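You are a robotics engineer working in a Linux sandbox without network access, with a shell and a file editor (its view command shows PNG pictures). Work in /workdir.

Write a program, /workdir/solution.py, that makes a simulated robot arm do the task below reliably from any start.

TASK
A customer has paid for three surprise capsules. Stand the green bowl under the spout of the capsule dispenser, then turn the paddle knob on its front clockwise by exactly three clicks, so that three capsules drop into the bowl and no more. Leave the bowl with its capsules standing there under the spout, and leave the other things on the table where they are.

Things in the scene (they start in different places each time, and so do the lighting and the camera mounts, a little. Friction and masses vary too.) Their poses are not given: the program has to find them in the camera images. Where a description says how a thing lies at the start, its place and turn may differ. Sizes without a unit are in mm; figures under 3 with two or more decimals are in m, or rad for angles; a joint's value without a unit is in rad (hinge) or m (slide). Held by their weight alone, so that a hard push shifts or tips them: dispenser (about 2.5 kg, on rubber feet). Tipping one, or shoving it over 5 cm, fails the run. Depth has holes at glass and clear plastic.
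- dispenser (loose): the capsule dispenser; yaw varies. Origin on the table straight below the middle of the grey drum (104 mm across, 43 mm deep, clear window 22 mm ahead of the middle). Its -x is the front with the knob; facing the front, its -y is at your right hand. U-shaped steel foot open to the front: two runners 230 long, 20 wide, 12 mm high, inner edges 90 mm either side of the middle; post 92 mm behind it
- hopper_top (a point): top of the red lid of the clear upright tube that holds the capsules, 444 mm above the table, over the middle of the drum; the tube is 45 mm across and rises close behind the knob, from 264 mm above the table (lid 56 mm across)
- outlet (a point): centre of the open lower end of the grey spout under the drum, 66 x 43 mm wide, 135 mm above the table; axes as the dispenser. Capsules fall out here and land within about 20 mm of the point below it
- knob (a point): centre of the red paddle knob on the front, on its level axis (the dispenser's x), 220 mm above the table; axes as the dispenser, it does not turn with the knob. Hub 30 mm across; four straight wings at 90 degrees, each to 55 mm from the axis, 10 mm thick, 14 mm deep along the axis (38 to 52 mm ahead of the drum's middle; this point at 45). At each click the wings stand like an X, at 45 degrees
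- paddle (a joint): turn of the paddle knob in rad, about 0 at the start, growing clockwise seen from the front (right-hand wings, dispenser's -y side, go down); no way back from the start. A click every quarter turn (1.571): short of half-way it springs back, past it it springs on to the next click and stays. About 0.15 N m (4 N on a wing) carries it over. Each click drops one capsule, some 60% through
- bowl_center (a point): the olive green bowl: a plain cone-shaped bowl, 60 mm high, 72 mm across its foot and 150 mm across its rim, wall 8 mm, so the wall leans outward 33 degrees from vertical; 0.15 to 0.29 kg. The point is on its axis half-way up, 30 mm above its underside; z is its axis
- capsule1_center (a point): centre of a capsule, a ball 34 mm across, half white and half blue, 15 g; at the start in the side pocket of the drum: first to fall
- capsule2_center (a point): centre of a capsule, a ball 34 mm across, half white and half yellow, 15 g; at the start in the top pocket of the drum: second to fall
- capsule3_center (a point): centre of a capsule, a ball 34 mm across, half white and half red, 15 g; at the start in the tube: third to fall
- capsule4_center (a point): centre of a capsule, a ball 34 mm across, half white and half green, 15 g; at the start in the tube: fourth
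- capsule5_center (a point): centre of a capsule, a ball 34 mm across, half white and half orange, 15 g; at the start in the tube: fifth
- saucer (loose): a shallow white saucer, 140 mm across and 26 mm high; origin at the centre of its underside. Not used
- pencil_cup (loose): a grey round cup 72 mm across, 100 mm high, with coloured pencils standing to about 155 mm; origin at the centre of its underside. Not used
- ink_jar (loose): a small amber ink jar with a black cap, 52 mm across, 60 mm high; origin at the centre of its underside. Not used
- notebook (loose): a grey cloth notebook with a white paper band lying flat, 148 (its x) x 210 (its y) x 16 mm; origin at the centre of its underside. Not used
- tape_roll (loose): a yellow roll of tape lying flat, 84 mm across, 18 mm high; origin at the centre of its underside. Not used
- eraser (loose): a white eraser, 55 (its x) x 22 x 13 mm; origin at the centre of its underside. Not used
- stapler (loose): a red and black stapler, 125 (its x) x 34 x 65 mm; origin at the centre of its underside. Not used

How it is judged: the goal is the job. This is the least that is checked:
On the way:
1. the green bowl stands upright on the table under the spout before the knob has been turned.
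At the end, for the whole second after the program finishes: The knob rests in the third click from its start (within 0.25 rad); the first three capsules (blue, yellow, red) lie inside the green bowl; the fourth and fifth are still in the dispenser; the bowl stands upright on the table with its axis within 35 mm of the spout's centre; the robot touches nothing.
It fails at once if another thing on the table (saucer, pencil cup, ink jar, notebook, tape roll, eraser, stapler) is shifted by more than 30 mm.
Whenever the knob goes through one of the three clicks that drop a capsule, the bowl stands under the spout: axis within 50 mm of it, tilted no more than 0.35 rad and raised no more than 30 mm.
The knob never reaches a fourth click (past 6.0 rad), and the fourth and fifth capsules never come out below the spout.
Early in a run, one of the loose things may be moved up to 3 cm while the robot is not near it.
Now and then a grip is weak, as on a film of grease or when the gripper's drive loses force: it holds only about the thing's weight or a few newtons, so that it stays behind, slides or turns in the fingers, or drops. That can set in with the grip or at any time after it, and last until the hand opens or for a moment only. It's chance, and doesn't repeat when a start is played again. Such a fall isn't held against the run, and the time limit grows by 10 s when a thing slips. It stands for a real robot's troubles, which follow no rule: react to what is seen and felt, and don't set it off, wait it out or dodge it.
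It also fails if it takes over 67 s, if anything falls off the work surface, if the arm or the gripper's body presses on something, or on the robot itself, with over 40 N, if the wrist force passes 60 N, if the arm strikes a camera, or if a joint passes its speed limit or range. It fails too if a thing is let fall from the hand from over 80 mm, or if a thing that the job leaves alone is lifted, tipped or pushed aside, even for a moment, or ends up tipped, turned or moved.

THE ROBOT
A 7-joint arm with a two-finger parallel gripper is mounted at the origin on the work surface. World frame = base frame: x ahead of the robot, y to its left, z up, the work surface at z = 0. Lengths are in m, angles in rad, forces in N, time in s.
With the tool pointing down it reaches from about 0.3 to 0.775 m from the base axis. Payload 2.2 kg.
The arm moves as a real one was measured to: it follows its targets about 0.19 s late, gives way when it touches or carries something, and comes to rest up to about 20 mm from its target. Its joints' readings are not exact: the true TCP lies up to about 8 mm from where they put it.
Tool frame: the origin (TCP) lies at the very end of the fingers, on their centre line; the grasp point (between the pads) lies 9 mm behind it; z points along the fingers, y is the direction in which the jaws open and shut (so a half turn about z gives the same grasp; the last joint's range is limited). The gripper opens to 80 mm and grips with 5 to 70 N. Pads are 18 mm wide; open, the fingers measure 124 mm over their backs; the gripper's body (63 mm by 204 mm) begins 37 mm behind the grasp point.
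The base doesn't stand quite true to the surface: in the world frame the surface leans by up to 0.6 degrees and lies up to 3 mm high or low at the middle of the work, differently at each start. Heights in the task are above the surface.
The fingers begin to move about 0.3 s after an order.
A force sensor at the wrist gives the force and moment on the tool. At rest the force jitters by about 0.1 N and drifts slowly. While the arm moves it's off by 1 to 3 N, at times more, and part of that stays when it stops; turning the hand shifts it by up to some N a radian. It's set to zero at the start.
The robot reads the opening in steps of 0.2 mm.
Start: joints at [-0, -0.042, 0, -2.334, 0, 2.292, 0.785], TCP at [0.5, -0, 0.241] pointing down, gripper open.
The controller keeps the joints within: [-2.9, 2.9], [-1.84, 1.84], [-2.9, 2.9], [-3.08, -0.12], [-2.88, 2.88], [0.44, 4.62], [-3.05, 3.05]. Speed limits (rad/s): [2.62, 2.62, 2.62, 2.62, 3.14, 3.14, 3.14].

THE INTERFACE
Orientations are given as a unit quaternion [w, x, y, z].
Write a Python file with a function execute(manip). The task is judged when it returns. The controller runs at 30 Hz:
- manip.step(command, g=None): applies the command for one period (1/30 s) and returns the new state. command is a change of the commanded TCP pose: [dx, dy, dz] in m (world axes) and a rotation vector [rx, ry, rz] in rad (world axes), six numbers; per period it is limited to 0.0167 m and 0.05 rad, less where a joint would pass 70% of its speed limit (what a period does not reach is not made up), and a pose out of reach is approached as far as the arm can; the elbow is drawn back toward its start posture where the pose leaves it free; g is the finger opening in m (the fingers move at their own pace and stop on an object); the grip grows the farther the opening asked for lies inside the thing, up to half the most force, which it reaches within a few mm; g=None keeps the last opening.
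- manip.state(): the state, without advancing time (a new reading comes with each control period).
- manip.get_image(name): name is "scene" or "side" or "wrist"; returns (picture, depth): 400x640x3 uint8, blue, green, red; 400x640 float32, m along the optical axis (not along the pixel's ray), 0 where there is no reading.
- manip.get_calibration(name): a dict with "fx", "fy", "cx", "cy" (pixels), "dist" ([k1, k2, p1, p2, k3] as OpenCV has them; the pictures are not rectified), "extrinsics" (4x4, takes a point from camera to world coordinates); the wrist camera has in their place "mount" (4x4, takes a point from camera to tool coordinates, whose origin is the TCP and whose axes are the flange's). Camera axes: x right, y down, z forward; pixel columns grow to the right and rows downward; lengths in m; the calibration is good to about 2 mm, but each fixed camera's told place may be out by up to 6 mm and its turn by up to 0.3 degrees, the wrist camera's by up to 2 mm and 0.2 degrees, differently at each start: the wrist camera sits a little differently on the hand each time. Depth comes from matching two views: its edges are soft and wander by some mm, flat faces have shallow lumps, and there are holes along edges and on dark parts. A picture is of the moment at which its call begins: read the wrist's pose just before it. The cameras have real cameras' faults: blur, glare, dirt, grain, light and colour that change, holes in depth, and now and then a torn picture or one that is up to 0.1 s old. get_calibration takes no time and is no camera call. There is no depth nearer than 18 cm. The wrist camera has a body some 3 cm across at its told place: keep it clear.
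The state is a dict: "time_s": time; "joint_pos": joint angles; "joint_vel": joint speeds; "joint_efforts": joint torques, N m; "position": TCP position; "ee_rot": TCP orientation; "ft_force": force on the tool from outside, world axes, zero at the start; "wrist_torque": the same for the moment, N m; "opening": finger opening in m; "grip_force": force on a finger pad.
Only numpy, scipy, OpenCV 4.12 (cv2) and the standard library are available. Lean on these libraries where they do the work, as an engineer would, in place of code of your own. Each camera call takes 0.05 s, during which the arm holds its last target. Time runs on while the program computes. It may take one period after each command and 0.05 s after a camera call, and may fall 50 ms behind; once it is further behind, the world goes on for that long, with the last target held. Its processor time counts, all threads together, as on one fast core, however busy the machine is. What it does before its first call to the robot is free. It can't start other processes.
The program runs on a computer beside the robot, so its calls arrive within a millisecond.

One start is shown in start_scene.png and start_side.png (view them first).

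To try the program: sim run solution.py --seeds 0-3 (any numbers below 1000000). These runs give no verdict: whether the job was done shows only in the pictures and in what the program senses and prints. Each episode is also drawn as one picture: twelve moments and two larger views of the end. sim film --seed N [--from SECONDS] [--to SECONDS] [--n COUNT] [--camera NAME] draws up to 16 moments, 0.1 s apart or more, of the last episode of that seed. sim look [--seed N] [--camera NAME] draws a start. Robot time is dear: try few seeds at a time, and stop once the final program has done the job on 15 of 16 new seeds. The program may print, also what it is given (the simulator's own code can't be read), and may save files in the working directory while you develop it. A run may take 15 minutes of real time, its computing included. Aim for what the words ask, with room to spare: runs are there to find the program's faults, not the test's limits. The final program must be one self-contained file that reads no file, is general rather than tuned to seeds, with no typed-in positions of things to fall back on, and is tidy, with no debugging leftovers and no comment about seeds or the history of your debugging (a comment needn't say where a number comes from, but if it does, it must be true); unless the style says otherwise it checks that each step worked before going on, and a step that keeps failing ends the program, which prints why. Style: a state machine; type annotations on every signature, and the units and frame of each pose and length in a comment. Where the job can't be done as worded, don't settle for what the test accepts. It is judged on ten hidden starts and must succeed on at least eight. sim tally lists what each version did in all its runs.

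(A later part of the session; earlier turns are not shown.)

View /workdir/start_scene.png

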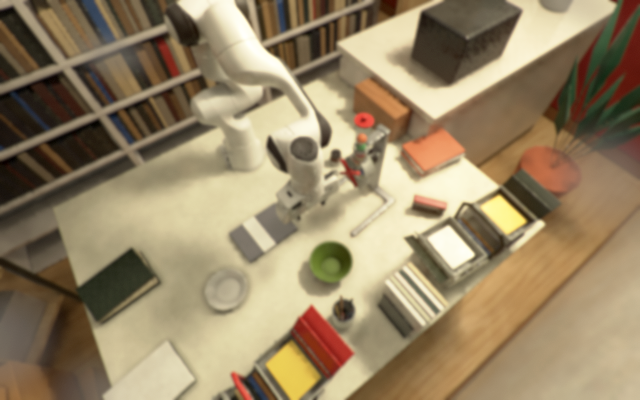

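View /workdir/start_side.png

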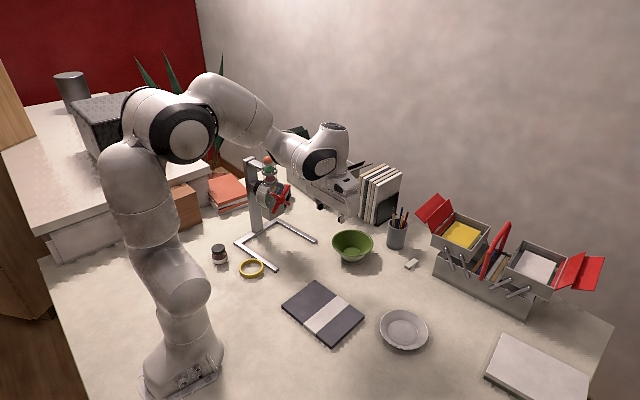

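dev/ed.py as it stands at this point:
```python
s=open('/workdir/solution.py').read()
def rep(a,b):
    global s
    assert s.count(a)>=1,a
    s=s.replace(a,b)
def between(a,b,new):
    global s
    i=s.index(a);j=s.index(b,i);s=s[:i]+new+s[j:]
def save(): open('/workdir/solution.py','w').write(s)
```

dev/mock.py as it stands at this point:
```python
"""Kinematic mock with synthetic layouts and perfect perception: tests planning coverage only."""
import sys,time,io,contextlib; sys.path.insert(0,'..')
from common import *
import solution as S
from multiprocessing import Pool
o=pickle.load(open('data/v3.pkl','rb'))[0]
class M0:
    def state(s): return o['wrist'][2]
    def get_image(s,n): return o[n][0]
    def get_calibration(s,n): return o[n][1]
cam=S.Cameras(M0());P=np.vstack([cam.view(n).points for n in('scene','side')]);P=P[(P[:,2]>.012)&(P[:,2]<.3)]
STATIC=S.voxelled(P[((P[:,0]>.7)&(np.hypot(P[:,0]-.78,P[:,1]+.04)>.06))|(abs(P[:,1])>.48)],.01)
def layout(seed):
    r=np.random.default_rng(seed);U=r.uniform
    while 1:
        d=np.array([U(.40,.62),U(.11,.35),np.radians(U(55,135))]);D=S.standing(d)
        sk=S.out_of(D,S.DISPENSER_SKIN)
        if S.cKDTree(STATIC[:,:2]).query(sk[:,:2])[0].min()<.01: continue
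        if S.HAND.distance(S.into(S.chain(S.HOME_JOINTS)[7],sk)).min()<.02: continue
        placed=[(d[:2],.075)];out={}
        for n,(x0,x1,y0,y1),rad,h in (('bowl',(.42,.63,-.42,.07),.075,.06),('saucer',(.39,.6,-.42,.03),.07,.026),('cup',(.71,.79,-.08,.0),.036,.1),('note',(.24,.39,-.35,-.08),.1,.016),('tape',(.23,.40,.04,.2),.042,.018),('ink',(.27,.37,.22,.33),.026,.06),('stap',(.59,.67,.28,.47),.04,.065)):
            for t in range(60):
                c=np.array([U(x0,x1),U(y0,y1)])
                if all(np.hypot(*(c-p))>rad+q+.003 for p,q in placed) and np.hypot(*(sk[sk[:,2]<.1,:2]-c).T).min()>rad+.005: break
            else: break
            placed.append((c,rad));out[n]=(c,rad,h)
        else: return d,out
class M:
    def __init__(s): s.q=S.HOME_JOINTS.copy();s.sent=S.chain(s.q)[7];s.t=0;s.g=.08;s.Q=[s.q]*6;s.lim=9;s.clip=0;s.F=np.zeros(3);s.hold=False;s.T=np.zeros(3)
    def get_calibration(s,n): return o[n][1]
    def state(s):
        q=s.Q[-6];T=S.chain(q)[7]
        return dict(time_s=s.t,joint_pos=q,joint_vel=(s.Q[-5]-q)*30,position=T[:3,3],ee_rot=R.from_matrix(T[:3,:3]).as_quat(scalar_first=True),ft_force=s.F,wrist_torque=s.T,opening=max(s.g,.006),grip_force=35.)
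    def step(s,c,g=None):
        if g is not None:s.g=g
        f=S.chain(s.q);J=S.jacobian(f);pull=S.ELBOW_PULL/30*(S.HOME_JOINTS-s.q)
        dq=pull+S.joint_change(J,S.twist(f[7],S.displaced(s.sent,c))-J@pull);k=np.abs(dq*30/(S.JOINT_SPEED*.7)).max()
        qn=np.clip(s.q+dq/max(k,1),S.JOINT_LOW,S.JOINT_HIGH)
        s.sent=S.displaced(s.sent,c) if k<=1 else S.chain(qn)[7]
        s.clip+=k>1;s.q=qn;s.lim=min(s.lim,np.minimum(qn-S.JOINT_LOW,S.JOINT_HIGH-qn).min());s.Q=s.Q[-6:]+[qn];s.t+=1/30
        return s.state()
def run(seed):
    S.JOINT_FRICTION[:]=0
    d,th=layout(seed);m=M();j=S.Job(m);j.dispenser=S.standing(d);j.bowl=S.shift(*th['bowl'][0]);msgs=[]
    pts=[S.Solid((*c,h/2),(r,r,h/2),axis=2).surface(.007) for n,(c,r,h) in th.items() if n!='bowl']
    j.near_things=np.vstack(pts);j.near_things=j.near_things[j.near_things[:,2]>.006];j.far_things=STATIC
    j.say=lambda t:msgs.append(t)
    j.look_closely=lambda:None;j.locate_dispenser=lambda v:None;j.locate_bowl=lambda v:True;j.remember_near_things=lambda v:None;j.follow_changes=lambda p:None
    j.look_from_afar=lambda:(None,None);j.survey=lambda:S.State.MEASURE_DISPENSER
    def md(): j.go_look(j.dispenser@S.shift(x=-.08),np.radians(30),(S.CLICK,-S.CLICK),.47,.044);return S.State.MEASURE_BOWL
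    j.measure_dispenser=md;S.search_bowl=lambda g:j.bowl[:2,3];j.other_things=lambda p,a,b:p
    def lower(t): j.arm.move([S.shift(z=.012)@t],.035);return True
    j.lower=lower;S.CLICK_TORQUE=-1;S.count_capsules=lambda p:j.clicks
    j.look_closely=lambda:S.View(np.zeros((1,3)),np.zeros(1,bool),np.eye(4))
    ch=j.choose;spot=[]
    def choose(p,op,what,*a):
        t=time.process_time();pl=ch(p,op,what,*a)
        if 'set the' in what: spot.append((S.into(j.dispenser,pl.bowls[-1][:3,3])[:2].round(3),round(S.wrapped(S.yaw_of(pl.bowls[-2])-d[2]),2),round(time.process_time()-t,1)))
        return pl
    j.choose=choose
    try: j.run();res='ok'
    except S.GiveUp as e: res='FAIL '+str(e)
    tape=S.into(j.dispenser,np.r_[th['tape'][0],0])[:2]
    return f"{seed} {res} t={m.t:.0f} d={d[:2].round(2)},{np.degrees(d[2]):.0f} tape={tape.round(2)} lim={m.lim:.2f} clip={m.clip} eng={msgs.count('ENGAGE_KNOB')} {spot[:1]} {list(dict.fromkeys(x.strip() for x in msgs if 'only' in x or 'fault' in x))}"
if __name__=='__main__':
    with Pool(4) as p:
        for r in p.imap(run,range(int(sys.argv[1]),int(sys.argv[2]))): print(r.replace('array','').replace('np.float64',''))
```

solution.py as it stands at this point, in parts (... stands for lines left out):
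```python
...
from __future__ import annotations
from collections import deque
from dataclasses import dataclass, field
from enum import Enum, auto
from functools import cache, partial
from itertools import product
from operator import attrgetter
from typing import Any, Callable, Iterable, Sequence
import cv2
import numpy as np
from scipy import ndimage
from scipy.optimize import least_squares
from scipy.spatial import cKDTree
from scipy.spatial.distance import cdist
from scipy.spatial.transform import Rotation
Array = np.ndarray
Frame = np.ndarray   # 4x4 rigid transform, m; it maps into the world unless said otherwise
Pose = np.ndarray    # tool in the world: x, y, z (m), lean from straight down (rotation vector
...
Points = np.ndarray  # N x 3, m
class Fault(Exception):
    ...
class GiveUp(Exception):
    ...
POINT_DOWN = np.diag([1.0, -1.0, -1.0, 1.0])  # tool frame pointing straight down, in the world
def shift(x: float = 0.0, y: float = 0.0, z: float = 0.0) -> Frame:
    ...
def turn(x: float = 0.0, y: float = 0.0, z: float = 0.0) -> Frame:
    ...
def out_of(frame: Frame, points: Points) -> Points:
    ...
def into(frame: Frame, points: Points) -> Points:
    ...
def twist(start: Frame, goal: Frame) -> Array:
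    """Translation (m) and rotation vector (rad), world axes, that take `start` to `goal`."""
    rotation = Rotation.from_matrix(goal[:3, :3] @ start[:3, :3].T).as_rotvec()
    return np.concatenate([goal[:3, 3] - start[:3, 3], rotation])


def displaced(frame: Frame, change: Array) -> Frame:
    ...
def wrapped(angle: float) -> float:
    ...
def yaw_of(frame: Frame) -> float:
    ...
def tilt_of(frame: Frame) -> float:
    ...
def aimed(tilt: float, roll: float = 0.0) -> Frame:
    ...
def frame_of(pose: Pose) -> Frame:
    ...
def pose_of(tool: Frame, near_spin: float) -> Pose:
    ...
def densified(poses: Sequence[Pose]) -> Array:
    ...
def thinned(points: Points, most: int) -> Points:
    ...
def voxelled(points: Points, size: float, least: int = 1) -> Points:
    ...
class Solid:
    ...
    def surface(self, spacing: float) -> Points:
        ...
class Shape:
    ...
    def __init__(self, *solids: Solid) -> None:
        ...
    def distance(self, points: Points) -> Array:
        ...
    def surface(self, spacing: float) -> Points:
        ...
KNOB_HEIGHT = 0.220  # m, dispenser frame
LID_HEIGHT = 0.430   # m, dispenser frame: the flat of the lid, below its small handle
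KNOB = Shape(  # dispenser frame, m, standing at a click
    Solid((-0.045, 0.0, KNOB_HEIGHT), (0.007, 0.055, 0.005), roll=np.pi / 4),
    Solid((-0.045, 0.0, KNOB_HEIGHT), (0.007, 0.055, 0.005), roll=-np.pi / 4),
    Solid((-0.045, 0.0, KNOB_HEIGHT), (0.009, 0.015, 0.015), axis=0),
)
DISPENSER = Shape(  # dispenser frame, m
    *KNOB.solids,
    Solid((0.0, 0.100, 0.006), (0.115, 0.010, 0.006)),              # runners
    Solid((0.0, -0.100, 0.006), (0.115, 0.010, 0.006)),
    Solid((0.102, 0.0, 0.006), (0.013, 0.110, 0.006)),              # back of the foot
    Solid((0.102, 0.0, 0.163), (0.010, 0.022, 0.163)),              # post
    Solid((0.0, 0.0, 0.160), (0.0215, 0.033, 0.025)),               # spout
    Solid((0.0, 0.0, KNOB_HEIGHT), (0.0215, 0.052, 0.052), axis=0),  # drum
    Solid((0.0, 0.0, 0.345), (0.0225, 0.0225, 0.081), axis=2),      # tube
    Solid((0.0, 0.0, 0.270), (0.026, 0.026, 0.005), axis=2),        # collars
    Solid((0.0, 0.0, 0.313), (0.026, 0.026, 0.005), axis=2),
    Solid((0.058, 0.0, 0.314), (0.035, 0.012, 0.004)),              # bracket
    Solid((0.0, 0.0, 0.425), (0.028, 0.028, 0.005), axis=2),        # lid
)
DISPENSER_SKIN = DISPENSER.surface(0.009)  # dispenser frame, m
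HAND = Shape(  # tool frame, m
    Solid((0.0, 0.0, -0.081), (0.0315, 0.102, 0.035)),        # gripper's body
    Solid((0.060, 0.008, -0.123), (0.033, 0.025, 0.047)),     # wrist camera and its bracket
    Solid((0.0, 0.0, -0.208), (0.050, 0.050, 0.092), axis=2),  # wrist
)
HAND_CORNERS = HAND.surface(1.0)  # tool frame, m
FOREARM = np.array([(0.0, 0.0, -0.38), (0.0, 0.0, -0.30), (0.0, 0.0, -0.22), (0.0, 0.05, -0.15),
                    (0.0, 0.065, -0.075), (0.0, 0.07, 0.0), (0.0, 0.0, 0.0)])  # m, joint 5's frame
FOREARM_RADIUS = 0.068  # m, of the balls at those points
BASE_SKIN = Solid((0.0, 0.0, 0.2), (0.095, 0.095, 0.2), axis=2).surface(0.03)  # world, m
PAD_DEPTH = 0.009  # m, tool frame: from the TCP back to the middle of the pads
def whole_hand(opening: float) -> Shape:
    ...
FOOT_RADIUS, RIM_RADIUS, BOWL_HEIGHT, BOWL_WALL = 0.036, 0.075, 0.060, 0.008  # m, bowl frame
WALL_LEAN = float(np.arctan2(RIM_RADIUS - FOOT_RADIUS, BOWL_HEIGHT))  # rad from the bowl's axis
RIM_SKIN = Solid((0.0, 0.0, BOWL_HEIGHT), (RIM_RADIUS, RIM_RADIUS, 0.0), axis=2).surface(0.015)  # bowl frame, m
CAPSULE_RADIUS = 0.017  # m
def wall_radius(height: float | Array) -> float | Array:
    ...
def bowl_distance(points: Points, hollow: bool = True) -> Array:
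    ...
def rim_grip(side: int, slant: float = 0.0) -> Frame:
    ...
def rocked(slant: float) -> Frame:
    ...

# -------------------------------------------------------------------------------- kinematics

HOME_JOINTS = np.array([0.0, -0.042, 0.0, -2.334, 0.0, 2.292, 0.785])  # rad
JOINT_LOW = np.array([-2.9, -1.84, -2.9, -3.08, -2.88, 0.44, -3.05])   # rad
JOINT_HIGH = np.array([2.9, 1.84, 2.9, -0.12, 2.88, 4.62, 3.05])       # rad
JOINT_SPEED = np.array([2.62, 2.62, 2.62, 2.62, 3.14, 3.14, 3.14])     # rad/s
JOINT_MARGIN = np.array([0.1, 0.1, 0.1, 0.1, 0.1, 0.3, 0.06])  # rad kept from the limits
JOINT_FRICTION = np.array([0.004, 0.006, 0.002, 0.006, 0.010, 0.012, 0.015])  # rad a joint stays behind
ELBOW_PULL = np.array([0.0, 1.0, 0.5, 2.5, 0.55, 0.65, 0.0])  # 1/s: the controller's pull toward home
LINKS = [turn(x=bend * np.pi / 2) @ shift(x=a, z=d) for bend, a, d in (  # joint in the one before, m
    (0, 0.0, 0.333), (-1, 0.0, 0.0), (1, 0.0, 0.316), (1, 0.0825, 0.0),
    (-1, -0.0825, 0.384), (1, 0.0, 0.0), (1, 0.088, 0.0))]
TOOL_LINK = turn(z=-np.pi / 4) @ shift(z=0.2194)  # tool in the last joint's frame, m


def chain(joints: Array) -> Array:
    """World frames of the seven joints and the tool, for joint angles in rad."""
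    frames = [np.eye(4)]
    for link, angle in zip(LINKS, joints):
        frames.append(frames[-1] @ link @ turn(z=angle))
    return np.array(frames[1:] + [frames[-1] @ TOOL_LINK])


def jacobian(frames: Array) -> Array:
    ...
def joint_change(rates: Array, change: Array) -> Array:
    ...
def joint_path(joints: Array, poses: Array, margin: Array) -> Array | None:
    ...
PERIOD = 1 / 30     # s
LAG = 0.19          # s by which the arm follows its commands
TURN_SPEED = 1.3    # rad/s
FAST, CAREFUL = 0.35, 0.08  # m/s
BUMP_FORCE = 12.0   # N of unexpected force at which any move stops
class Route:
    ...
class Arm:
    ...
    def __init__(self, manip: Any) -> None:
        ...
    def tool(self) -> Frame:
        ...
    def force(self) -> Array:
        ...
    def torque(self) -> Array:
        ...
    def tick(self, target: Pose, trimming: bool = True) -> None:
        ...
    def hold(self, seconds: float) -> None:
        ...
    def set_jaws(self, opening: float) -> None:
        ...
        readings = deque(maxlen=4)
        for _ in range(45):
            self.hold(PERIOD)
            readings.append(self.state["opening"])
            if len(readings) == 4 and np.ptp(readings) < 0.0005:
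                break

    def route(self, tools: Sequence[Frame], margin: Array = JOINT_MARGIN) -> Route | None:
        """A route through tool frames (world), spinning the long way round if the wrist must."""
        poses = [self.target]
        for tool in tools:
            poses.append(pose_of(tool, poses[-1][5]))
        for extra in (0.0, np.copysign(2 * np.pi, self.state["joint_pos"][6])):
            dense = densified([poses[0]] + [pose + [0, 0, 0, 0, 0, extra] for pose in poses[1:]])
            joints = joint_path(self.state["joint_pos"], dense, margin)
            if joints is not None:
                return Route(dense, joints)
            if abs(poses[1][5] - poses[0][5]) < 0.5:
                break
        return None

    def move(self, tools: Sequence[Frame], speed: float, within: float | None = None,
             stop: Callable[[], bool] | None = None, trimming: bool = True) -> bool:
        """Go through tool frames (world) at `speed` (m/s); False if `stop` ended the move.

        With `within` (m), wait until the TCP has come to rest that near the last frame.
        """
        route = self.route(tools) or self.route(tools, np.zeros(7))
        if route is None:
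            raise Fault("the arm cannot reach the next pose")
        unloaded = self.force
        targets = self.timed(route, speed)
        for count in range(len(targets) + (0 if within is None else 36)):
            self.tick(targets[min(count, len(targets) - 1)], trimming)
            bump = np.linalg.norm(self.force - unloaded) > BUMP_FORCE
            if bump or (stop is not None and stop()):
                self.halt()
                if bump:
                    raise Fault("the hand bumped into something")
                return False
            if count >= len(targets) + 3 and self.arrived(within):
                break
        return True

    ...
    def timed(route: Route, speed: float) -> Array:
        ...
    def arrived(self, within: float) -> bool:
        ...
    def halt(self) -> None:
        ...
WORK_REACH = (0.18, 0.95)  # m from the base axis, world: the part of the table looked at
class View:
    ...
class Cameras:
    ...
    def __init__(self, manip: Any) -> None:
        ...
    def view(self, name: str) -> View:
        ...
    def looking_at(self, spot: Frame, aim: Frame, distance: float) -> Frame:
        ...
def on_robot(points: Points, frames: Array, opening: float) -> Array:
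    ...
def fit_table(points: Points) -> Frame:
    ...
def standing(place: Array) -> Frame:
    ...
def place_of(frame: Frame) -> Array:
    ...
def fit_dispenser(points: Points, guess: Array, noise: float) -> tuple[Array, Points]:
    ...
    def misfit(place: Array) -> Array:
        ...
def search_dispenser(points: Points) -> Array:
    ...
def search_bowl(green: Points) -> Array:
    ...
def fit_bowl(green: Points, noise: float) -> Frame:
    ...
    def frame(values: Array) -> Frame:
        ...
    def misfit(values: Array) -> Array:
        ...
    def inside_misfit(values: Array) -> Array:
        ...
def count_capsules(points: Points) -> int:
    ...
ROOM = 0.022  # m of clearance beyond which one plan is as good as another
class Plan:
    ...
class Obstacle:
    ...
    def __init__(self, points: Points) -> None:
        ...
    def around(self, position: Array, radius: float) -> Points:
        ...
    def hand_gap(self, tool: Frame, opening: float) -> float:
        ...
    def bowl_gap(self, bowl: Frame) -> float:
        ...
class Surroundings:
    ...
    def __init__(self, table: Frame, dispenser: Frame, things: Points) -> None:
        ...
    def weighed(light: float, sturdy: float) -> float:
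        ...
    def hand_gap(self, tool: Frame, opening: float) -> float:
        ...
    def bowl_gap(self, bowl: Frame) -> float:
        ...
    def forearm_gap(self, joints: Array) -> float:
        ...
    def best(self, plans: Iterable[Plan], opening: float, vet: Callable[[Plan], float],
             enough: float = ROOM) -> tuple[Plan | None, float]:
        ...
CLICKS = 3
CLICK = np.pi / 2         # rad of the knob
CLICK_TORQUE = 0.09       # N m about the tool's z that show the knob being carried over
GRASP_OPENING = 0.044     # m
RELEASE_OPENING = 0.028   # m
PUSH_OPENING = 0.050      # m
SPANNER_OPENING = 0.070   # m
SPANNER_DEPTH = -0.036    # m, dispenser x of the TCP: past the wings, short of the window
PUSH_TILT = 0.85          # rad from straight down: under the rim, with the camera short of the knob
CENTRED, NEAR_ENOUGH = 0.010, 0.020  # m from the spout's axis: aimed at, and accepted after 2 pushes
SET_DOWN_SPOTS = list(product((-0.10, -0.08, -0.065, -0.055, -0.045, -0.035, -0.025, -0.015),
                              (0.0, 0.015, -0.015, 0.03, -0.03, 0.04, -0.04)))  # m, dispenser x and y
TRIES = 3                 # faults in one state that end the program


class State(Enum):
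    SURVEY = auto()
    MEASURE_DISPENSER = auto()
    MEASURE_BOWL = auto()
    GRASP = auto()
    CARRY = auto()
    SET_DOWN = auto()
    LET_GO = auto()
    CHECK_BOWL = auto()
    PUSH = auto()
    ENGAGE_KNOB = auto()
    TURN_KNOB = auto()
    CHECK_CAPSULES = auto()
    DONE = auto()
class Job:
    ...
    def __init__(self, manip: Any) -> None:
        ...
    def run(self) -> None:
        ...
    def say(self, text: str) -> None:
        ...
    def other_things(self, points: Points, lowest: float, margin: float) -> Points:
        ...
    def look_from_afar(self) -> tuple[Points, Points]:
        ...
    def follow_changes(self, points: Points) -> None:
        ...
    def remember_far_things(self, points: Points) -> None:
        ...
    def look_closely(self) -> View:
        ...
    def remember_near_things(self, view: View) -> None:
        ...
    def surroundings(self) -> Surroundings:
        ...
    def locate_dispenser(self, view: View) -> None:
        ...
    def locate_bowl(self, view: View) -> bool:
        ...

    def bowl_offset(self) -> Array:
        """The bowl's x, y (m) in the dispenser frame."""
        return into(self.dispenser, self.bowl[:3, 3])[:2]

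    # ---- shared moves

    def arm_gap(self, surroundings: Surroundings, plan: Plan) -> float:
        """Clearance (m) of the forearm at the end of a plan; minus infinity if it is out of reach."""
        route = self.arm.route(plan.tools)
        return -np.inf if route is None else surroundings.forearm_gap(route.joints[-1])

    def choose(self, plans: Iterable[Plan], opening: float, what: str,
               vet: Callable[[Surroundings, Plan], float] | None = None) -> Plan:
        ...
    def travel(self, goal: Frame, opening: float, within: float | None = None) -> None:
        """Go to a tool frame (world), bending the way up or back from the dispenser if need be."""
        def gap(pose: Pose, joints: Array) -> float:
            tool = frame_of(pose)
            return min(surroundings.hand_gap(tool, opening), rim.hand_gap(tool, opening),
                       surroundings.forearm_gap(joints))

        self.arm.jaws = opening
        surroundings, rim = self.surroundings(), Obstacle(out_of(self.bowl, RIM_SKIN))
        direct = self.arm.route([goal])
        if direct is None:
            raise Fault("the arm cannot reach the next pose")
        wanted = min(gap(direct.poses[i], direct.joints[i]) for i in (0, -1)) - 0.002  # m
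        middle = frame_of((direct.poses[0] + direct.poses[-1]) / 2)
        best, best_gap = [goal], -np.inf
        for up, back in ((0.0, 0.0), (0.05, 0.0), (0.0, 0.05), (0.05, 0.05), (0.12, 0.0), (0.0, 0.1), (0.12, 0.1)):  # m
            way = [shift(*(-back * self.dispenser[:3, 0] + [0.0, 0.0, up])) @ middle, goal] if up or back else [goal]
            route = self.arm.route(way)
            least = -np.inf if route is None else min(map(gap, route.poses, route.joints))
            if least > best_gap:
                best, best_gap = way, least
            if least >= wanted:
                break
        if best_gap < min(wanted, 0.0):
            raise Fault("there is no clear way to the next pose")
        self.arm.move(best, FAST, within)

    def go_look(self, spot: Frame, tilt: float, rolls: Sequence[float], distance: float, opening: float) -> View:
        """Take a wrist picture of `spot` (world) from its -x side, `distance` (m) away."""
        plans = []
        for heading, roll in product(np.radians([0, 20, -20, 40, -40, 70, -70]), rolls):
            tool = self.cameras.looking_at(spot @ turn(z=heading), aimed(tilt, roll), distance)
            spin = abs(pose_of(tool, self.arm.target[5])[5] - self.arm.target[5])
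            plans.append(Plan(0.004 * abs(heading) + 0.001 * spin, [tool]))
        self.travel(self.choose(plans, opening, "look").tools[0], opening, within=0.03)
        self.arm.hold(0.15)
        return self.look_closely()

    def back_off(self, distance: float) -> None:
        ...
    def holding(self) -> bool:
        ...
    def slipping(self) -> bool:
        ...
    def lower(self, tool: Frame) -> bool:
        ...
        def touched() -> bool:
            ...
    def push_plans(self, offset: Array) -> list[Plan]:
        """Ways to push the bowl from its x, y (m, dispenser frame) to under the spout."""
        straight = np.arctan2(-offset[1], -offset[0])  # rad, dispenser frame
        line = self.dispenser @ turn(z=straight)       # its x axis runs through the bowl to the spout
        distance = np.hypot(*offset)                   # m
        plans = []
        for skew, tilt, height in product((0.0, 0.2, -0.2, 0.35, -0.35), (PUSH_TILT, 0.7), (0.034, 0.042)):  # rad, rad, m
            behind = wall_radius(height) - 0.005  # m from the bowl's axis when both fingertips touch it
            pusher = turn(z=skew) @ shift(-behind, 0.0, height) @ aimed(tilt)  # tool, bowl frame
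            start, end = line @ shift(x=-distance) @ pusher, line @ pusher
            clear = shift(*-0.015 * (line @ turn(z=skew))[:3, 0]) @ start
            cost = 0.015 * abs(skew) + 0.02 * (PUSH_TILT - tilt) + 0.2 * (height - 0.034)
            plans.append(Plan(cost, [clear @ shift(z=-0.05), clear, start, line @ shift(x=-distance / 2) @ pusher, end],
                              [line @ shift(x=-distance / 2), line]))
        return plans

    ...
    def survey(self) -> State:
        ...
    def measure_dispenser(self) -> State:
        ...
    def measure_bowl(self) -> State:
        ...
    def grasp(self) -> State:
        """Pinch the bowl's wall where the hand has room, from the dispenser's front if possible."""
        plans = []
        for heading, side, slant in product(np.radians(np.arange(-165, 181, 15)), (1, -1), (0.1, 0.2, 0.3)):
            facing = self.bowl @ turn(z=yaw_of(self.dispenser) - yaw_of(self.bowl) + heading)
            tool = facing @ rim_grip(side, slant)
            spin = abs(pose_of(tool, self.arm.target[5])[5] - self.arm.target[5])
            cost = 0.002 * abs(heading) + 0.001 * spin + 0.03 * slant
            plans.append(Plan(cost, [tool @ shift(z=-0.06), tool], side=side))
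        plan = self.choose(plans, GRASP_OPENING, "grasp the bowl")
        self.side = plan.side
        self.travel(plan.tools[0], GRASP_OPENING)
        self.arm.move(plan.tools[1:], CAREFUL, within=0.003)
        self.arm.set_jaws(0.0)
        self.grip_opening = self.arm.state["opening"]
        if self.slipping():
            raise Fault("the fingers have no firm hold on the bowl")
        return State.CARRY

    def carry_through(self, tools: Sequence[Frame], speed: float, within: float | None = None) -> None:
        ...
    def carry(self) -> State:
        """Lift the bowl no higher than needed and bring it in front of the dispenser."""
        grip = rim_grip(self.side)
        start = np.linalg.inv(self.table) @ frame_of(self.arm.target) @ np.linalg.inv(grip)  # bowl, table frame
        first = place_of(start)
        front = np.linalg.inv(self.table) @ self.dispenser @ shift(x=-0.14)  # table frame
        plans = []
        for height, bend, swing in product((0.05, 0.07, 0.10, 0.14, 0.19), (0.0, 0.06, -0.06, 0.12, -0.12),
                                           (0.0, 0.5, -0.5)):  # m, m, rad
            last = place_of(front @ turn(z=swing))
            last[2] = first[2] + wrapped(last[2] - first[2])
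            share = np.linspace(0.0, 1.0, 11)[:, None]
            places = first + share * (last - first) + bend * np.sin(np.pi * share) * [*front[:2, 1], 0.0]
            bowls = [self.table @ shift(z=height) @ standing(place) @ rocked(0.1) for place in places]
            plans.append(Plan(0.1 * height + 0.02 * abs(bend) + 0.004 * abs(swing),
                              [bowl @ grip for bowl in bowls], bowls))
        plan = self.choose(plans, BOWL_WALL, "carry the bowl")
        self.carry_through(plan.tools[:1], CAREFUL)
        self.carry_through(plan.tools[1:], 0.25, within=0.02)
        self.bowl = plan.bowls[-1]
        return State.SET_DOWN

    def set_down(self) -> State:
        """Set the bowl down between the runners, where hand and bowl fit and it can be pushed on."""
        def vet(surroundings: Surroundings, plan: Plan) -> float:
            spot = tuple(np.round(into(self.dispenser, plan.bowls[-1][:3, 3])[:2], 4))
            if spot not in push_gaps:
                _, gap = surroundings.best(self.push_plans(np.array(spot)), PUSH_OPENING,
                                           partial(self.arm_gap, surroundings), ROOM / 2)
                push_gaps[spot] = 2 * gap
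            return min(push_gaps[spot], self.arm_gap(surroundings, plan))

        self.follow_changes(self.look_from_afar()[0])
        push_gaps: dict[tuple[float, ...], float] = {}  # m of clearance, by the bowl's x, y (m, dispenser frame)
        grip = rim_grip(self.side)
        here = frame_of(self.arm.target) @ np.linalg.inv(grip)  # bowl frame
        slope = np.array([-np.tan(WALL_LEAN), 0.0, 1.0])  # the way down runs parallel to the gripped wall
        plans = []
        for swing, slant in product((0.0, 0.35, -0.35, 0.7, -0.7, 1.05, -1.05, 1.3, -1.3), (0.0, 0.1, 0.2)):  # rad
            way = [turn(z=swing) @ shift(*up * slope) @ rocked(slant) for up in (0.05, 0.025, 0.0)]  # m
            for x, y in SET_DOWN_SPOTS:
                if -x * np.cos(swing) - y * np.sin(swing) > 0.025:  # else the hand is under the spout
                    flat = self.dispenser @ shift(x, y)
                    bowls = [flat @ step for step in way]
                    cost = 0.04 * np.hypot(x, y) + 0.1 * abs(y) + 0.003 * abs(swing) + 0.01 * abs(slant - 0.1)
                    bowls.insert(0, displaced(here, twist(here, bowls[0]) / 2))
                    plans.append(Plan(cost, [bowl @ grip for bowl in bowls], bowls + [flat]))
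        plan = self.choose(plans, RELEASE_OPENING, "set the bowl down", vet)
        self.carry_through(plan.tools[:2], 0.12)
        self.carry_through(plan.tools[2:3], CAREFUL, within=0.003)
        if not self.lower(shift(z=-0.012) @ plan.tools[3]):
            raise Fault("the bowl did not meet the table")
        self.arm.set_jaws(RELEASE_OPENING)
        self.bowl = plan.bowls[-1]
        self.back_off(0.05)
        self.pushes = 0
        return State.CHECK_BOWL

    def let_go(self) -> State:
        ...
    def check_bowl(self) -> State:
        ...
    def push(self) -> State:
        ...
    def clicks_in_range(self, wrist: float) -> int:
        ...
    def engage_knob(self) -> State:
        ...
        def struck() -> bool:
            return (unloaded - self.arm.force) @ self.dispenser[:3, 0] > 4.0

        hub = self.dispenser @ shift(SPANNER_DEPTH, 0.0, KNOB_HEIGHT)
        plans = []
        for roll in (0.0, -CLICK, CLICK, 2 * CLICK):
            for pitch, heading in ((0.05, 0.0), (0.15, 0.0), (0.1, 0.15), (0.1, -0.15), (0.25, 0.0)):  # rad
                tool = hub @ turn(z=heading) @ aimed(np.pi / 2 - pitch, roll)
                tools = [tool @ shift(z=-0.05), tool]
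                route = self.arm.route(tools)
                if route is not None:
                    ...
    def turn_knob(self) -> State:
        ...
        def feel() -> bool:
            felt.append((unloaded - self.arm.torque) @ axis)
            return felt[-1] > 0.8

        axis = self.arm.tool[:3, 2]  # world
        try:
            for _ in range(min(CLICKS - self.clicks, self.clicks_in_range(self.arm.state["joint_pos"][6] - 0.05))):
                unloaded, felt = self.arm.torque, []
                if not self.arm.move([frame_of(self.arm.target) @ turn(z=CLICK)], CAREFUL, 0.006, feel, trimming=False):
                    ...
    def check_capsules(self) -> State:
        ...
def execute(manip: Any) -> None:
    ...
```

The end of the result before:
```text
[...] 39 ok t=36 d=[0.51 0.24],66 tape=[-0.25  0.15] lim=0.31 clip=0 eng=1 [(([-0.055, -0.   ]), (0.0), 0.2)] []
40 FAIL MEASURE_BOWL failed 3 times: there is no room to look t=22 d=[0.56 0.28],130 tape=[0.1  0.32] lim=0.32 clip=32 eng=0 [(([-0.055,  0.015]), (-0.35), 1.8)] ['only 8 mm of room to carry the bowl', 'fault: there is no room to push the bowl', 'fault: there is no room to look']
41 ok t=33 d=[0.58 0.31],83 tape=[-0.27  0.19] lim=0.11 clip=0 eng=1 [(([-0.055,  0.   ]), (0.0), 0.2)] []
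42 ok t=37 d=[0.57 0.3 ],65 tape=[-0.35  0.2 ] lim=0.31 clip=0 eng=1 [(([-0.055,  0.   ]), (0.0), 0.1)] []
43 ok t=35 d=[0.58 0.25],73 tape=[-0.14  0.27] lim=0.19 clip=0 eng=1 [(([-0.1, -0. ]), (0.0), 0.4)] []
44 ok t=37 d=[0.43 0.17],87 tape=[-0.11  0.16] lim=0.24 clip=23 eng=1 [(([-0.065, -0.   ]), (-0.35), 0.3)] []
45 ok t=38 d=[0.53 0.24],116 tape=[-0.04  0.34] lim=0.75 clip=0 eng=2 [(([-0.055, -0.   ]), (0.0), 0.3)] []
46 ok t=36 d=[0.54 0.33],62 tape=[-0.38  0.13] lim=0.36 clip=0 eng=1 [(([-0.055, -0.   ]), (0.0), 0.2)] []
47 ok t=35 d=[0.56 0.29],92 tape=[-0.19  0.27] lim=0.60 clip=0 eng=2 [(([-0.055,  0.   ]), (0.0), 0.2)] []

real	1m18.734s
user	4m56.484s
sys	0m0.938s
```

```bash
cd /workdir/dev; wc -l ../solution.py; cat > tr.py <<'E'
import mock,sys,numpy as np
S=mock.S
mv=S.Arm.move
def move(s,*a,**k):
    c=s.manip.clip;t=s.manip.t;r=mv(s,*a,**k)
    import inspect
    print('  ',[f.function for f in inspect.stack()[1:4]],s.manip.q.round(2),'clip',s.manip.clip-c,'dt %.1f'%(s.manip.t-t),s.target[:3].round(2));return r
S.Arm.move=move
for k in sys.argv[1:]: print(mock.layout(int(k))[1]['bowl'][0],mock.layout(int(k))[1]['cup'][0]);print(mock.run(int(k)))
E
export OMP_NUM_THREADS=1; python3 tr.py 14 3 44 40
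```

```text
1239 ../solution.py
[ 0.6006 -0.1058] [ 0.7689 -0.0481]
   ['travel', 'go_look', 'md'] [-0.25  1.09  0.4  -0.46  0.13  1.32  0.42] clip 25 dt 2.8 [0.75 0.   0.31]
14 FAIL MEASURE_BOWL failed 3 times: there is no room to look t=3 d=[0.58 0.2 ],111 tape=[0.09 0.23] lim=0.33 clip=27 eng=0 [] ['fault: there is no room to look']
[ 0.5423 -0.3739] [ 0.7228 -0.0212]
   ['travel', 'go_look', 'md'] [-0.24  0.43  0.12 -1.52  0.36  1.61  0.08] clip 0 dt 2.2 [ 0.62 -0.    0.31]
   ['travel', 'go_look', 'measure_bowl'] [-0.51  0.95  0.01 -0.71 -0.05  1.4  -0.92] clip 0 dt 1.6 [ 0.63 -0.36  0.27]
   ['travel', 'grasp', 'run'] [-1.12  0.78  0.34 -1.58  0.26  2.16 -2.84] clip 0 dt 1.7 [ 0.5  -0.45  0.09]
   ['grasp', 'run', 'run'] [-1.05  0.85  0.31 -1.6   0.3   2.26 -2.85] clip 0 dt 1.1 [ 0.51 -0.42  0.04]
   ['carry_through', 'carry', 'run'] [-1.05  0.73  0.29 -1.63  0.32  2.18 -2.83] clip 0 dt 0.9 [ 0.51 -0.42  0.1 ]
   ['carry_through', 'carry', 'run'] [-0.6   0.31  0.46 -2.37  0.57  2.48 -2.99] clip 0 dt 3.2 [ 0.49 -0.01  0.1 ]
   ['carry_through', 'set_down', 'run'] [ 0.01  0.59 -0.02 -1.81  0.21  1.85  2.6 ] clip 0 dt 5.3 [0.53 0.03 0.09]
   ['carry_through', 'set_down', 'run'] [-0.02  0.6   0.02 -1.88  0.2   1.93  2.6 ] clip 0 dt 0.7 [0.51 0.04 0.06]
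   ['lower', 'set_down', 'run'] [-0.04  0.62  0.06 -1.94  0.19  2.    2.61] clip 0 dt 1.0 [0.5  0.04 0.04]
   ['back_off', 'set_down', 'run'] [-0.07  0.59  0.07 -1.84  0.16  1.88  2.63] clip 0 dt 0.7 [0.52 0.03 0.08]
   ['travel', 'go_look', 'check_bowl'] [-0.67  0.34  0.43 -1.82  0.46  1.51 -1.63] clip 0 dt 4.7 [ 0.51 -0.02  0.28]
   ['travel', 'push', 'run'] [-0.61  0.61  0.33 -2.01  0.47  1.96 -1.8 ] clip 0 dt 1.0 [ 0.48 -0.03  0.07]
   ['push', 'run', 'run'] [-0.56  0.64  0.34 -2.09  0.51  2.07 -1.83] clip 0 dt 0.8 [0.47 0.   0.03]
   ['push', 'run', 'run'] [-0.41  0.57  0.41 -2.25  0.7   2.24 -1.81] clip 0 dt 2.7 [0.44 0.12 0.03]
   ['back_off', 'push', 'run'] [-0.44  0.51  0.37 -2.21  0.66  2.11 -1.79] clip 0 dt 0.7 [0.46 0.08 0.07]
   ['travel', 'go_look', 'check_bowl'] [-0.54  0.32  0.29 -1.81  0.5   1.49 -1.66] clip 0 dt 1.2 [ 0.51 -0.02  0.28]
   ['travel', 'engage_knob', 'run'] [-0.58  0.59  0.41 -1.94  0.81  1.32 -1.74] clip 0 dt 1.1 [0.46 0.09 0.22]
   ['engage_knob', 'run', 'run'] [-0.59  0.53  0.48 -2.06  0.86  1.41 -1.76] clip 0 dt 1.6 [0.44 0.14 0.22]
   ['turn_knob', 'run', 'run'] [-0.48  0.51  0.37 -2.06  0.89  1.37 -0.21] clip 0 dt 1.7 [0.44 0.14 0.22]
   ['turn_knob', 'run', 'run'] [-0.48  0.51  0.36 -2.06  0.89  1.37  1.36] clip 0 dt 2.6 [0.44 0.14 0.22]
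   ['turn_knob', 'run', 'run'] [-0.48  0.51  0.36 -2.06  0.89  1.37  2.93] clip 0 dt 2.6 [0.44 0.14 0.22]
   ['back_off', 'turn_knob', 'run'] [-0.55  0.58  0.37 -1.93  0.82  1.31  2.97] clip 0 dt 0.7 [0.46 0.09 0.22]
   ['travel', 'go_look', 'check_capsules'] [-0.36  0.16  0.26 -1.94  0.25  1.65  2.89] clip 0 dt 2.4 [ 0.5  -0.    0.28]
3 ok t=44 d=[0.42 0.17],119 tape=[-0.04  0.18] lim=0.06 clip=0 eng=1 [(array([-0.1 ,  0.03]), np.float64(0.7), 6.3)] []
[ 0.6235 -0.3405] [ 0.7593 -0.0036]
   ['travel', 'go_look', 'md'] [-0.16 -0.01 -0.17 -2.13  0.54  1.91  0.26] clip 0 dt 1.0 [ 0.51 -0.08  0.31]
   ['travel', 'go_look', 'measure_bowl'] [-0.71  1.13  0.19 -0.44  0.08  1.5   0.56] clip 18 dt 2.9 [ 0.66 -0.44  0.27]
   ['travel', 'grasp', 'run'] [-0.79  1.34  0.28 -0.5   0.11  1.54  0.13] clip 1 dt 1.3 [ 0.62 -0.43  0.09]
   ['grasp', 'run', 'run'] [-0.78  1.28  0.25 -0.75  0.14  1.73  0.11] clip 2 dt 1.1 [ 0.62 -0.4   0.04]
   ['carry_through', 'carry', 'run'] [-0.79  1.16  0.24 -0.81  0.17  1.67  0.13] clip 0 dt 0.9 [ 0.62 -0.4   0.1 ]
   ['carry_through', 'carry', 'run'] [-0.55  0.14  0.38 -2.57  0.75  2.5   0.  ] clip 0 dt 3.5 [ 0.42 -0.02  0.1 ]
   ['carry_through', 'set_down', 'run'] [-0.45  0.08  0.41 -2.72  1.33  2.62 -0.1 ] clip 0 dt 0.8 [0.39 0.02 0.09]
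   ['carry_through', 'set_down', 'run'] [-0.29  0.18  0.3  -2.67  1.45  2.66 -0.2 ] clip 0 dt 1.8 [0.4  0.04 0.06]
   ['lower', 'set_down', 'run'] [-0.21  0.28  0.26 -2.61  1.57  2.7  -0.29] clip 0 dt 1.0 [0.4  0.05 0.04]
   ['back_off', 'set_down', 'run'] [-0.2   0.1   0.17 -2.7   1.38  2.62 -0.14] clip 0 dt 0.7 [0.39 0.03 0.08]
   ['travel', 'go_look', 'check_bowl'] [-0.31 -0.16 -0.13 -2.44  0.77  1.78 -1.55] clip 0 dt 2.0 [ 0.41 -0.04  0.28]
   ['travel', 'push', 'run'] [-0.27  0.34 -0.01 -2.44  1.08  2.16 -1.94] clip 0 dt 1.0 [0.42 0.   0.07]
   ['push', 'run', 'run'] [-0.29  0.43  0.11 -2.44  1.18  2.26 -1.99] clip 0 dt 0.8 [0.42 0.04 0.03]
   ['push', 'run', 'run'] [-0.24  0.44  0.27 -2.45  1.33  2.38 -1.97] clip 0 dt 1.9 [0.42 0.12 0.03]
   ['back_off', 'push', 'run'] [-0.3   0.32  0.22 -2.49  1.21  2.29 -1.9 ] clip 0 dt 0.7 [0.42 0.08 0.07]
   ['travel', 'go_look', 'check_bowl'] [-0.45 -0.17  0.   -2.44  0.78  1.77 -1.56] clip 0 dt 1.2 [ 0.41 -0.04  0.28]
   ['travel', 'engage_knob', 'run'] [-0.46  0.24  0.13 -2.45  1.28  1.52 -1.91] clip 0 dt 2.1 [0.42 0.09 0.22]
   ['engage_knob', 'run', 'run'] [-0.44  0.23  0.25 -2.49  1.38  1.6  -1.92] clip 0 dt 1.6 [0.43 0.14 0.22]
   ['turn_knob', 'run', 'run'] [-0.44  0.21  0.25 -2.49  1.39  1.61 -0.34] clip 0 dt 1.6 [0.43 0.14 0.22]
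   ['turn_knob', 'run', 'run'] [-0.43  0.21  0.24 -2.49  1.37  1.61  1.24] clip 0 dt 1.6 [0.43 0.14 0.22]
   ['turn_knob', 'run', 'run'] [-0.44  0.23  0.24 -2.48  1.37  1.6   2.8 ] clip 0 dt 1.6 [0.43 0.14 0.22]
   ['back_off', 'turn_knob', 'run'] [-0.52  0.24  0.2  -2.45  1.27  1.53  2.81] clip 0 dt 0.7 [0.42 0.09 0.22]
   ['travel', 'go_look', 'check_capsules'] [-0.25 -0.1   0.11 -2.28  0.6   2.04  0.37] clip 0 dt 3.9 [0.49 0.02 0.29]
44 ok t=37 d=[0.43 0.17],87 tape=[-0.11  0.16] lim=0.24 clip=23 eng=1 [(array([-0.065, -0.   ]), np.float64(-0.35), 0.4)] []
[ 0.4325 -0.0816] [ 0.7371 -0.0318]
   ['travel', 'go_look', 'md'] [-0.15  1.08  0.44 -0.5   0.12  1.4   0.54] clip 11 dt 3.1 [0.75 0.09 0.31]
   ['travel', 'go_look', 'measure_bowl'] [-0.45  0.16  0.21 -1.97  0.13  1.92 -0.21] clip 1 dt 2.6 [ 0.53 -0.1   0.27]
   ['travel', 'grasp', 'run'] [-0.27  0.53  0.19 -1.91 -0.23  1.96 -0.91] clip 0 dt 1.2 [ 0.52 -0.07  0.09]
   ['grasp', 'run', 'run'] [-0.14  0.57  0.04 -2.01 -0.17  2.11 -0.94] clip 0 dt 1.9 [ 0.49 -0.07  0.04]
   ['carry_through', 'carry', 'run'] [-0.07  0.29 -0.02 -2.   -0.12  1.82 -1.  ] clip 0 dt 2.1 [ 0.49 -0.07  0.19]
   ['carry_through', 'carry', 'run'] [-0.03  0.81  0.17 -1.19  0.27  1.71  0.1 ] clip 0 dt 2.7 [0.69 0.13 0.19]
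   ['carry_through', 'set_down', 'run'] [-0.13  0.68  0.25 -1.75  0.49  2.19  0.18] clip 0 dt 1.4 [0.62 0.14 0.09]
   ['carry_through', 'set_down', 'run'] [-0.13  0.72  0.28 -1.76  0.49  2.24  0.18] clip 0 dt 0.7 [0.61 0.16 0.06]
   ['lower', 'set_down', 'run'] [-0.12  0.77  0.3  -1.77  0.48  2.3   0.18] clip 0 dt 1.0 [0.6  0.17 0.04]
   ['back_off', 'set_down', 'run'] [-0.17  0.7   0.3  -1.76  0.45  2.21  0.2 ] clip 0 dt 0.7 [0.61 0.15 0.08]
   ['travel', 'go_look', 'check_bowl'] [-0.23  1.18  0.63 -0.49  0.15  1.11 -1.26] clip 20 dt 3.3 [0.69 0.11 0.28]
40 FAIL MEASURE_BOWL failed 3 times: there is no room to look t=22 d=[0.56 0.28],130 tape=[0.1  0.32] lim=0.32 clip=32 eng=0 [(array([-0.055,  0.015]), np.float64(-0.35), 2.1)] ['only 8 mm of room to carry the bowl', 'fault: there is no room to push the bowl', 'fault: there is no room to look']
```

```bash
cd /workdir/dev; python3 - <<'E'
from ed import *
rep("JOINT_MARGIN = np.array([0.1, 0.1, 0.1, 0.1, 0.1, 0.3, 0.06])  # rad kept from the limits\n","JOINT_MARGIN = np.array([0.1, 0.1, 0.1, 0.1, 0.1, 0.3, 0.06])  # rad kept from the limits\nELBOW_STRETCH = (-1.3, -0.6)  # rad of joint 4: from comfortably bent to too straight to plan for\n")
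between('''    def route(self''','''        unloaded = self.force''','''    def route(self, tools: Sequence[Frame], unwind: bool = False, margin: Array = JOINT_MARGIN) -> Route | None:
        """A route through tool frames (world) that keeps `margin` (rad) from the joint limits.

        With `unwind`, the hand may spin the long way round to the first frame if the wrist must.
        """
        poses = [self.target]
        for tool in tools:
            poses.append(pose_of(tool, poses[-1][5]))
        spin = poses[1][5] - poses[0][5]  # rad
        for extra in (0.0, -np.copysign(2 * np.pi, spin)) if unwind and abs(spin) > 0.5 else (0.0,):
            dense = densified([poses[0]] + [pose + [0, 0, 0, 0, 0, extra] for pose in poses[1:]])
            joints = joint_path(self.state["joint_pos"], dense, margin)
            if joints is not None:
                return Route(dense, joints)
        return None

    def move(self, tools: Sequence[Frame], speed: float, within: float | None = None,
             stop: Callable[[], bool] | None = None) -> bool:
        """Go through tool frames (world) at `speed` (m/s); see `follow`."""
        route = self.route(tools, margin=np.zeros(7))
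        if route is None:
            raise Fault("the arm cannot reach the next pose")
        return self.follow(route, speed, within, stop)

    def follow(self, route: Route, speed: float, within: float | None = None,
               stop: Callable[[], bool] | None = None) -> bool:
        """Follow a route at `speed` (m/s); False if `stop` ended the move.

        With `within` (m), wait a while for the TCP to come to rest that near the route's end.
        """
''')
rep("self.tick(targets[min(count, len(targets) - 1)], trimming)","self.tick(targets[min(count, len(targets) - 1)])")
rep("CAREFUL, 0.006, feel, trimming=False)","CAREFUL, 0.01, feel)")
between('''    def arm_gap(''','''    def choose(''','''    def arm_gap(self, surroundings: Surroundings, plan: Plan, unwind: bool = True) -> float:
        """Clearance (m) of the forearm in a plan, counted less if the arm must stretch or cannot reach."""
        route = self.arm.route(plan.tools, unwind)
        if route is None:
            return -np.inf
        elbow = route.joints[len(route.joints) // 3:, 3].max()  # rad
        return min(surroundings.forearm_gap(route.joints[-1]), np.interp(elbow, ELBOW_STRETCH, (ROOM, -0.001)))

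''')
rep("direct = self.arm.route([goal])","direct = self.arm.route([goal], unwind=True)")
rep('''        best, best_gap = [goal], -np.inf
''','''        best, best_gap = direct, -np.inf
''')
between('''            way = [shift(*(-back''','''            if least >= wanted''','''            bend = shift(*(-back * self.dispenser[:3, 0] + [0.0, 0.0, up]))
            route = self.arm.route([bend @ middle, goal]) if up or back else direct
            least = -np.inf if route is None else min(map(gap, route.poses, route.joints))
            if least > best_gap:
                best, best_gap = route, least
''')
rep("self.arm.move(best, FAST, within)","self.arm.follow(best, FAST, within)")
rep('''        plans = []
        for heading, side, slant in product(''','''        def vet(surroundings: Surroundings, plan: Plan) -> float:
            onward = self.arm.route(plan.tools + [self.dispenser @ STAGING @ rim_grip(plan.side)], unwind=True)
            if onward is None or abs(onward.joints[-1, 6]) > 2.0:  # rad: the wrist needs room to swing the bowl
                return -np.inf
            return self.arm_gap(surroundings, plan)

        plans = []
        for heading, side, slant in product(''')
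rep('"grasp the bowl")','"grasp the bowl", vet)')
rep("self.dispenser @ shift(x=-0.14)  # table frame","self.dispenser @ STAGING  # table frame")
rep("SET_DOWN_SPOTS = list(","STAGING = shift(x=-0.14)  # dispenser frame, m: above here the bowl waits to be set down\nSET_DOWN_SPOTS = list(")
rep('"carry the bowl")','"carry the bowl", partial(self.arm_gap, unwind=False))')
rep("return min(push_gaps[spot], self.arm_gap(surroundings, plan))","return min(push_gaps[spot], self.arm_gap(surroundings, plan, unwind=False)) if push_gaps[spot] > 0 else -np.inf")
rep("route = self.arm.route(tools)\n                if route is not None","route = self.arm.route(tools, unwind=True)\n                if route is not None")
rep('''        frames.append(frames[-1] @ link @ turn(z=angle))
''','''        cos, sin = math.cos(angle), math.sin(angle)
        frames.append(frames[-1] @ link @ ((cos, -sin, 0, 0), (sin, cos, 0, 0), (0, 0, 1, 0), (0, 0, 0, 1)))
''') if 0 else None
rep('''    rotation = Rotation.from_matrix(goal[:3, :3] @ start[:3, :3].T).as_rotvec()
''','''    rotation = cv2.Rodrigues(goal[:3, :3] @ start[:3, :3].T)[0][:, 0]
''')
save()
E
export OMP_NUM_THREADS=1 OPENBLAS_NUM_THREADS=1; time python3 mock.py 0 160 > mock.txt; grep -c ok mock.txt;  grep -E "FAIL|only|clip=[1-9]|t=4[3-9]|t=5|, [2-9]\.[0-9]\)\]" mock.txt
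```

```text
159
4 ok t=37 d=[0.42 0.26],85 tape=[-0.16  0.01] lim=0.28 clip=0 eng=1 [(([-0.055, -0.03 ]), (0.35), 0.8)] ['only 10 mm of room to push the bowl']
7 ok t=43 d=[0.54 0.33],117 tape=[-0.08  0.3 ] lim=0.19 clip=0 eng=2 [(([-0.065, -0.   ]), (-0.35), 0.4)] []
12 ok t=39 d=[0.46 0.34],70 tape=[-0.26  0.06] lim=0.24 clip=0 eng=1 [(([-0.045, -0.03 ]), (0.0), 1.1)] ['only 11 mm of room to set the bowl down']
21 ok t=40 d=[0.57 0.26],112 tape=[0.03 0.23] lim=0.75 clip=0 eng=2 [(([-0.08 ,  0.015]), (-0.7), 0.7)] ['only 10 mm of room to push the bowl']
24 ok t=32 d=[0.47 0.21],101 tape=[-0.07  0.2 ] lim=0.10 clip=0 eng=1 [(([-0.065,  0.   ]), (0.35), 0.9)] ['only 9 mm of room to push the bowl']
31 ok t=41 d=[0.6  0.13],109 tape=[0.09 0.32] lim=0.05 clip=0 eng=1 [(([-0.065,  0.03 ]), (-0.35), 1.2)] ['only 8 mm of room to reach the knob']
34 ok t=38 d=[0.4  0.32],74 tape=[-0.17  0.01] lim=0.15 clip=0 eng=1 [(([-0.035, -0.04 ]), (0.7), 1.0)] ['only 6 mm of room to set the bowl down', 'only 6 mm of room to push the bowl']
35 ok t=43 d=[0.47 0.22],130 tape=[0.03 0.17] lim=0.43 clip=0 eng=2 [(([-0.055, -0.   ]), (0.0), 0.2)] []
37 ok t=37 d=[0.55 0.27],61 tape=[-0.27  0.09] lim=0.34 clip=0 eng=1 [(([-0.1,  0. ]), (0.0), 0.4)] ['only 11 mm of room to push the bowl']
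40 ok t=42 d=[0.56 0.28],130 tape=[0.1  0.32] lim=0.14 clip=0 eng=1 [(([-0.055,  0.015]), (-0.35), 2.3)] ['only 8 mm of room to carry the bowl', 'only 6 mm of room to reach the knob']
57 ok t=40 d=[0.55 0.22],122 tape=[0.07 0.17] lim=0.70 clip=0 eng=2 [(([-0.065,  0.015]), (-0.35), 1.1)] ['only 10 mm of room to push the bowl']
69 ok t=43 d=[0.53 0.24],124 tape=[0.04 0.19] lim=0.28 clip=0 eng=2 [(([-0.055,  0.   ]), (0.0), 0.3)] []
70 ok t=36 d=[0.48 0.28],81 tape=[-0.16  0.18] lim=0.24 clip=0 eng=1 [(([-0.055,  0.   ]), (0.0), 0.2)] ['only 10 mm of room to carry the bowl']
71 ok t=43 d=[0.46 0.24],116 tape=[-0.01  0.25] lim=0.04 clip=0 eng=2 [(([-0.055,  0.   ]), (0.0), 0.2)] []
79 FAIL ENGAGE_KNOB failed 3 times: there is no room to reach the knob t=25 d=[0.6  0.13],129 tape=[0.27 0.25] lim=0.75 clip=0 eng=3 [(([-0.055,  0.04 ]), (-0.7), 0.6)] ['only 0 mm of room to set the bowl down', 'fault: there is no room to reach the knob']
81 ok t=44 d=[0.5  0.16],128 tape=[0.19 0.18] lim=0.11 clip=0 eng=2 [(([-0.1  ,  0.015]), (-0.7), 1.2)] []
86 ok t=37 d=[0.54 0.15],104 tape=[0.07 0.17] lim=0.75 clip=0 eng=2 [(([-0.08,  0.  ]), (0.35), 0.5)] ['only 9 mm of room to push the bowl']
101 ok t=53 d=[0.53 0.18],129 tape=[0.05 0.2 ] lim=0.01 clip=0 eng=2 [(([-0.065, -0.   ]), (-0.35), 0.7)] ['fault: there is no clear way to the next pose']
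102 ok t=44 d=[0.58 0.14],105 tape=[-0.01  0.25] lim=0.18 clip=0 eng=2 [(([-0.1, -0. ]), (-0.35), 0.6)] []
110 ok t=43 d=[0.51 0.17],125 tape=[0.16 0.22] lim=0.06 clip=0 eng=2 [(([-0.08 ,  0.015]), (-0.7), 1.0)] ['only 10 mm of room to push the bowl']
115 ok t=43 d=[0.55 0.25],99 tape=[-0.1   0.31] lim=0.37 clip=0 eng=2 [(([-0.055,  0.   ]), (0.0), 0.2)] []
116 ok t=44 d=[0.44 0.32],132 tape=[0.02 0.22] lim=0.05 clip=0 eng=2 [(([-0.055,  0.   ]), (0.0), 0.3)] []
119 ok t=39 d=[0.43 0.29],57 tape=[-0.22 -0.02] lim=0.13 clip=0 eng=1 [(([-0.035, -0.015]), (0.0), 0.6)] ['only 4 mm of room to set the bowl down']
121 ok t=40 d=[0.54 0.18],121 tape=[0.11 0.21] lim=0.75 clip=0 eng=2 [(([-0.065,  0.015]), (-0.7), 1.4)] ['only 10 mm of room to push the bowl']
123 ok t=44 d=[0.44 0.15],120 tape=[0.01 0.19] lim=0.18 clip=0 eng=2 [(([-0.065,  0.015]), (-0.7), 0.7)] ['only 9 mm of room to push the bowl']
124 ok t=39 d=[0.56 0.27],130 tape=[-0.03  0.25] lim=0.14 clip=0 eng=1 [(([-0.065,  0.   ]), (-0.35), 0.4)] ['only 8 mm of room to reach the knob']
126 ok t=44 d=[0.4  0.34],60 tape=[-0.32 -0.  ] lim=0.13 clip=0 eng=1 [(([-0.035, -0.04 ]), (0.0), 0.8)] ['only 10 mm of room to set the bowl down']
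127 ok t=38 d=[0.41 0.16],79 tape=[0.   0.16] lim=0.12 clip=0 eng=1 [(([-0.035,  0.03 ]), (-0.7), 1.5)] ['only 9 mm of room to push the bowl']
134 ok t=40 d=[0.57 0.18],119 tape=[-0.02  0.25] lim=0.04 clip=0 eng=1 [(([-0.1  ,  0.015]), (-0.7), 1.0)] ['only 11 mm of room to push the bowl', 'only 8 mm of room to reach the knob']
135 ok t=49 d=[0.52 0.18],127 tape=[0.06 0.28] lim=0.05 clip=0 eng=2 [(([-0.08 ,  0.015]), (-0.7), 0.9)] ['only 11 mm of room to reach the knob']
145 ok t=45 d=[0.53 0.17],125 tape=[0.01 0.22] lim=0.03 clip=0 eng=2 [(([-0.055,  0.03 ]), (-0.35), 1.2)] ['only 10 mm of room to push the bowl']
158 ok t=38 d=[0.53 0.29],134 tape=[0.03 0.2 ] lim=0.08 clip=0 eng=1 [(([-0.065, -0.   ]), (-0.35), 0.2)] ['only 8 mm of room to reach the knob']

real	3m14.621s
user	12m38.670s
sys	0m1.371s
```

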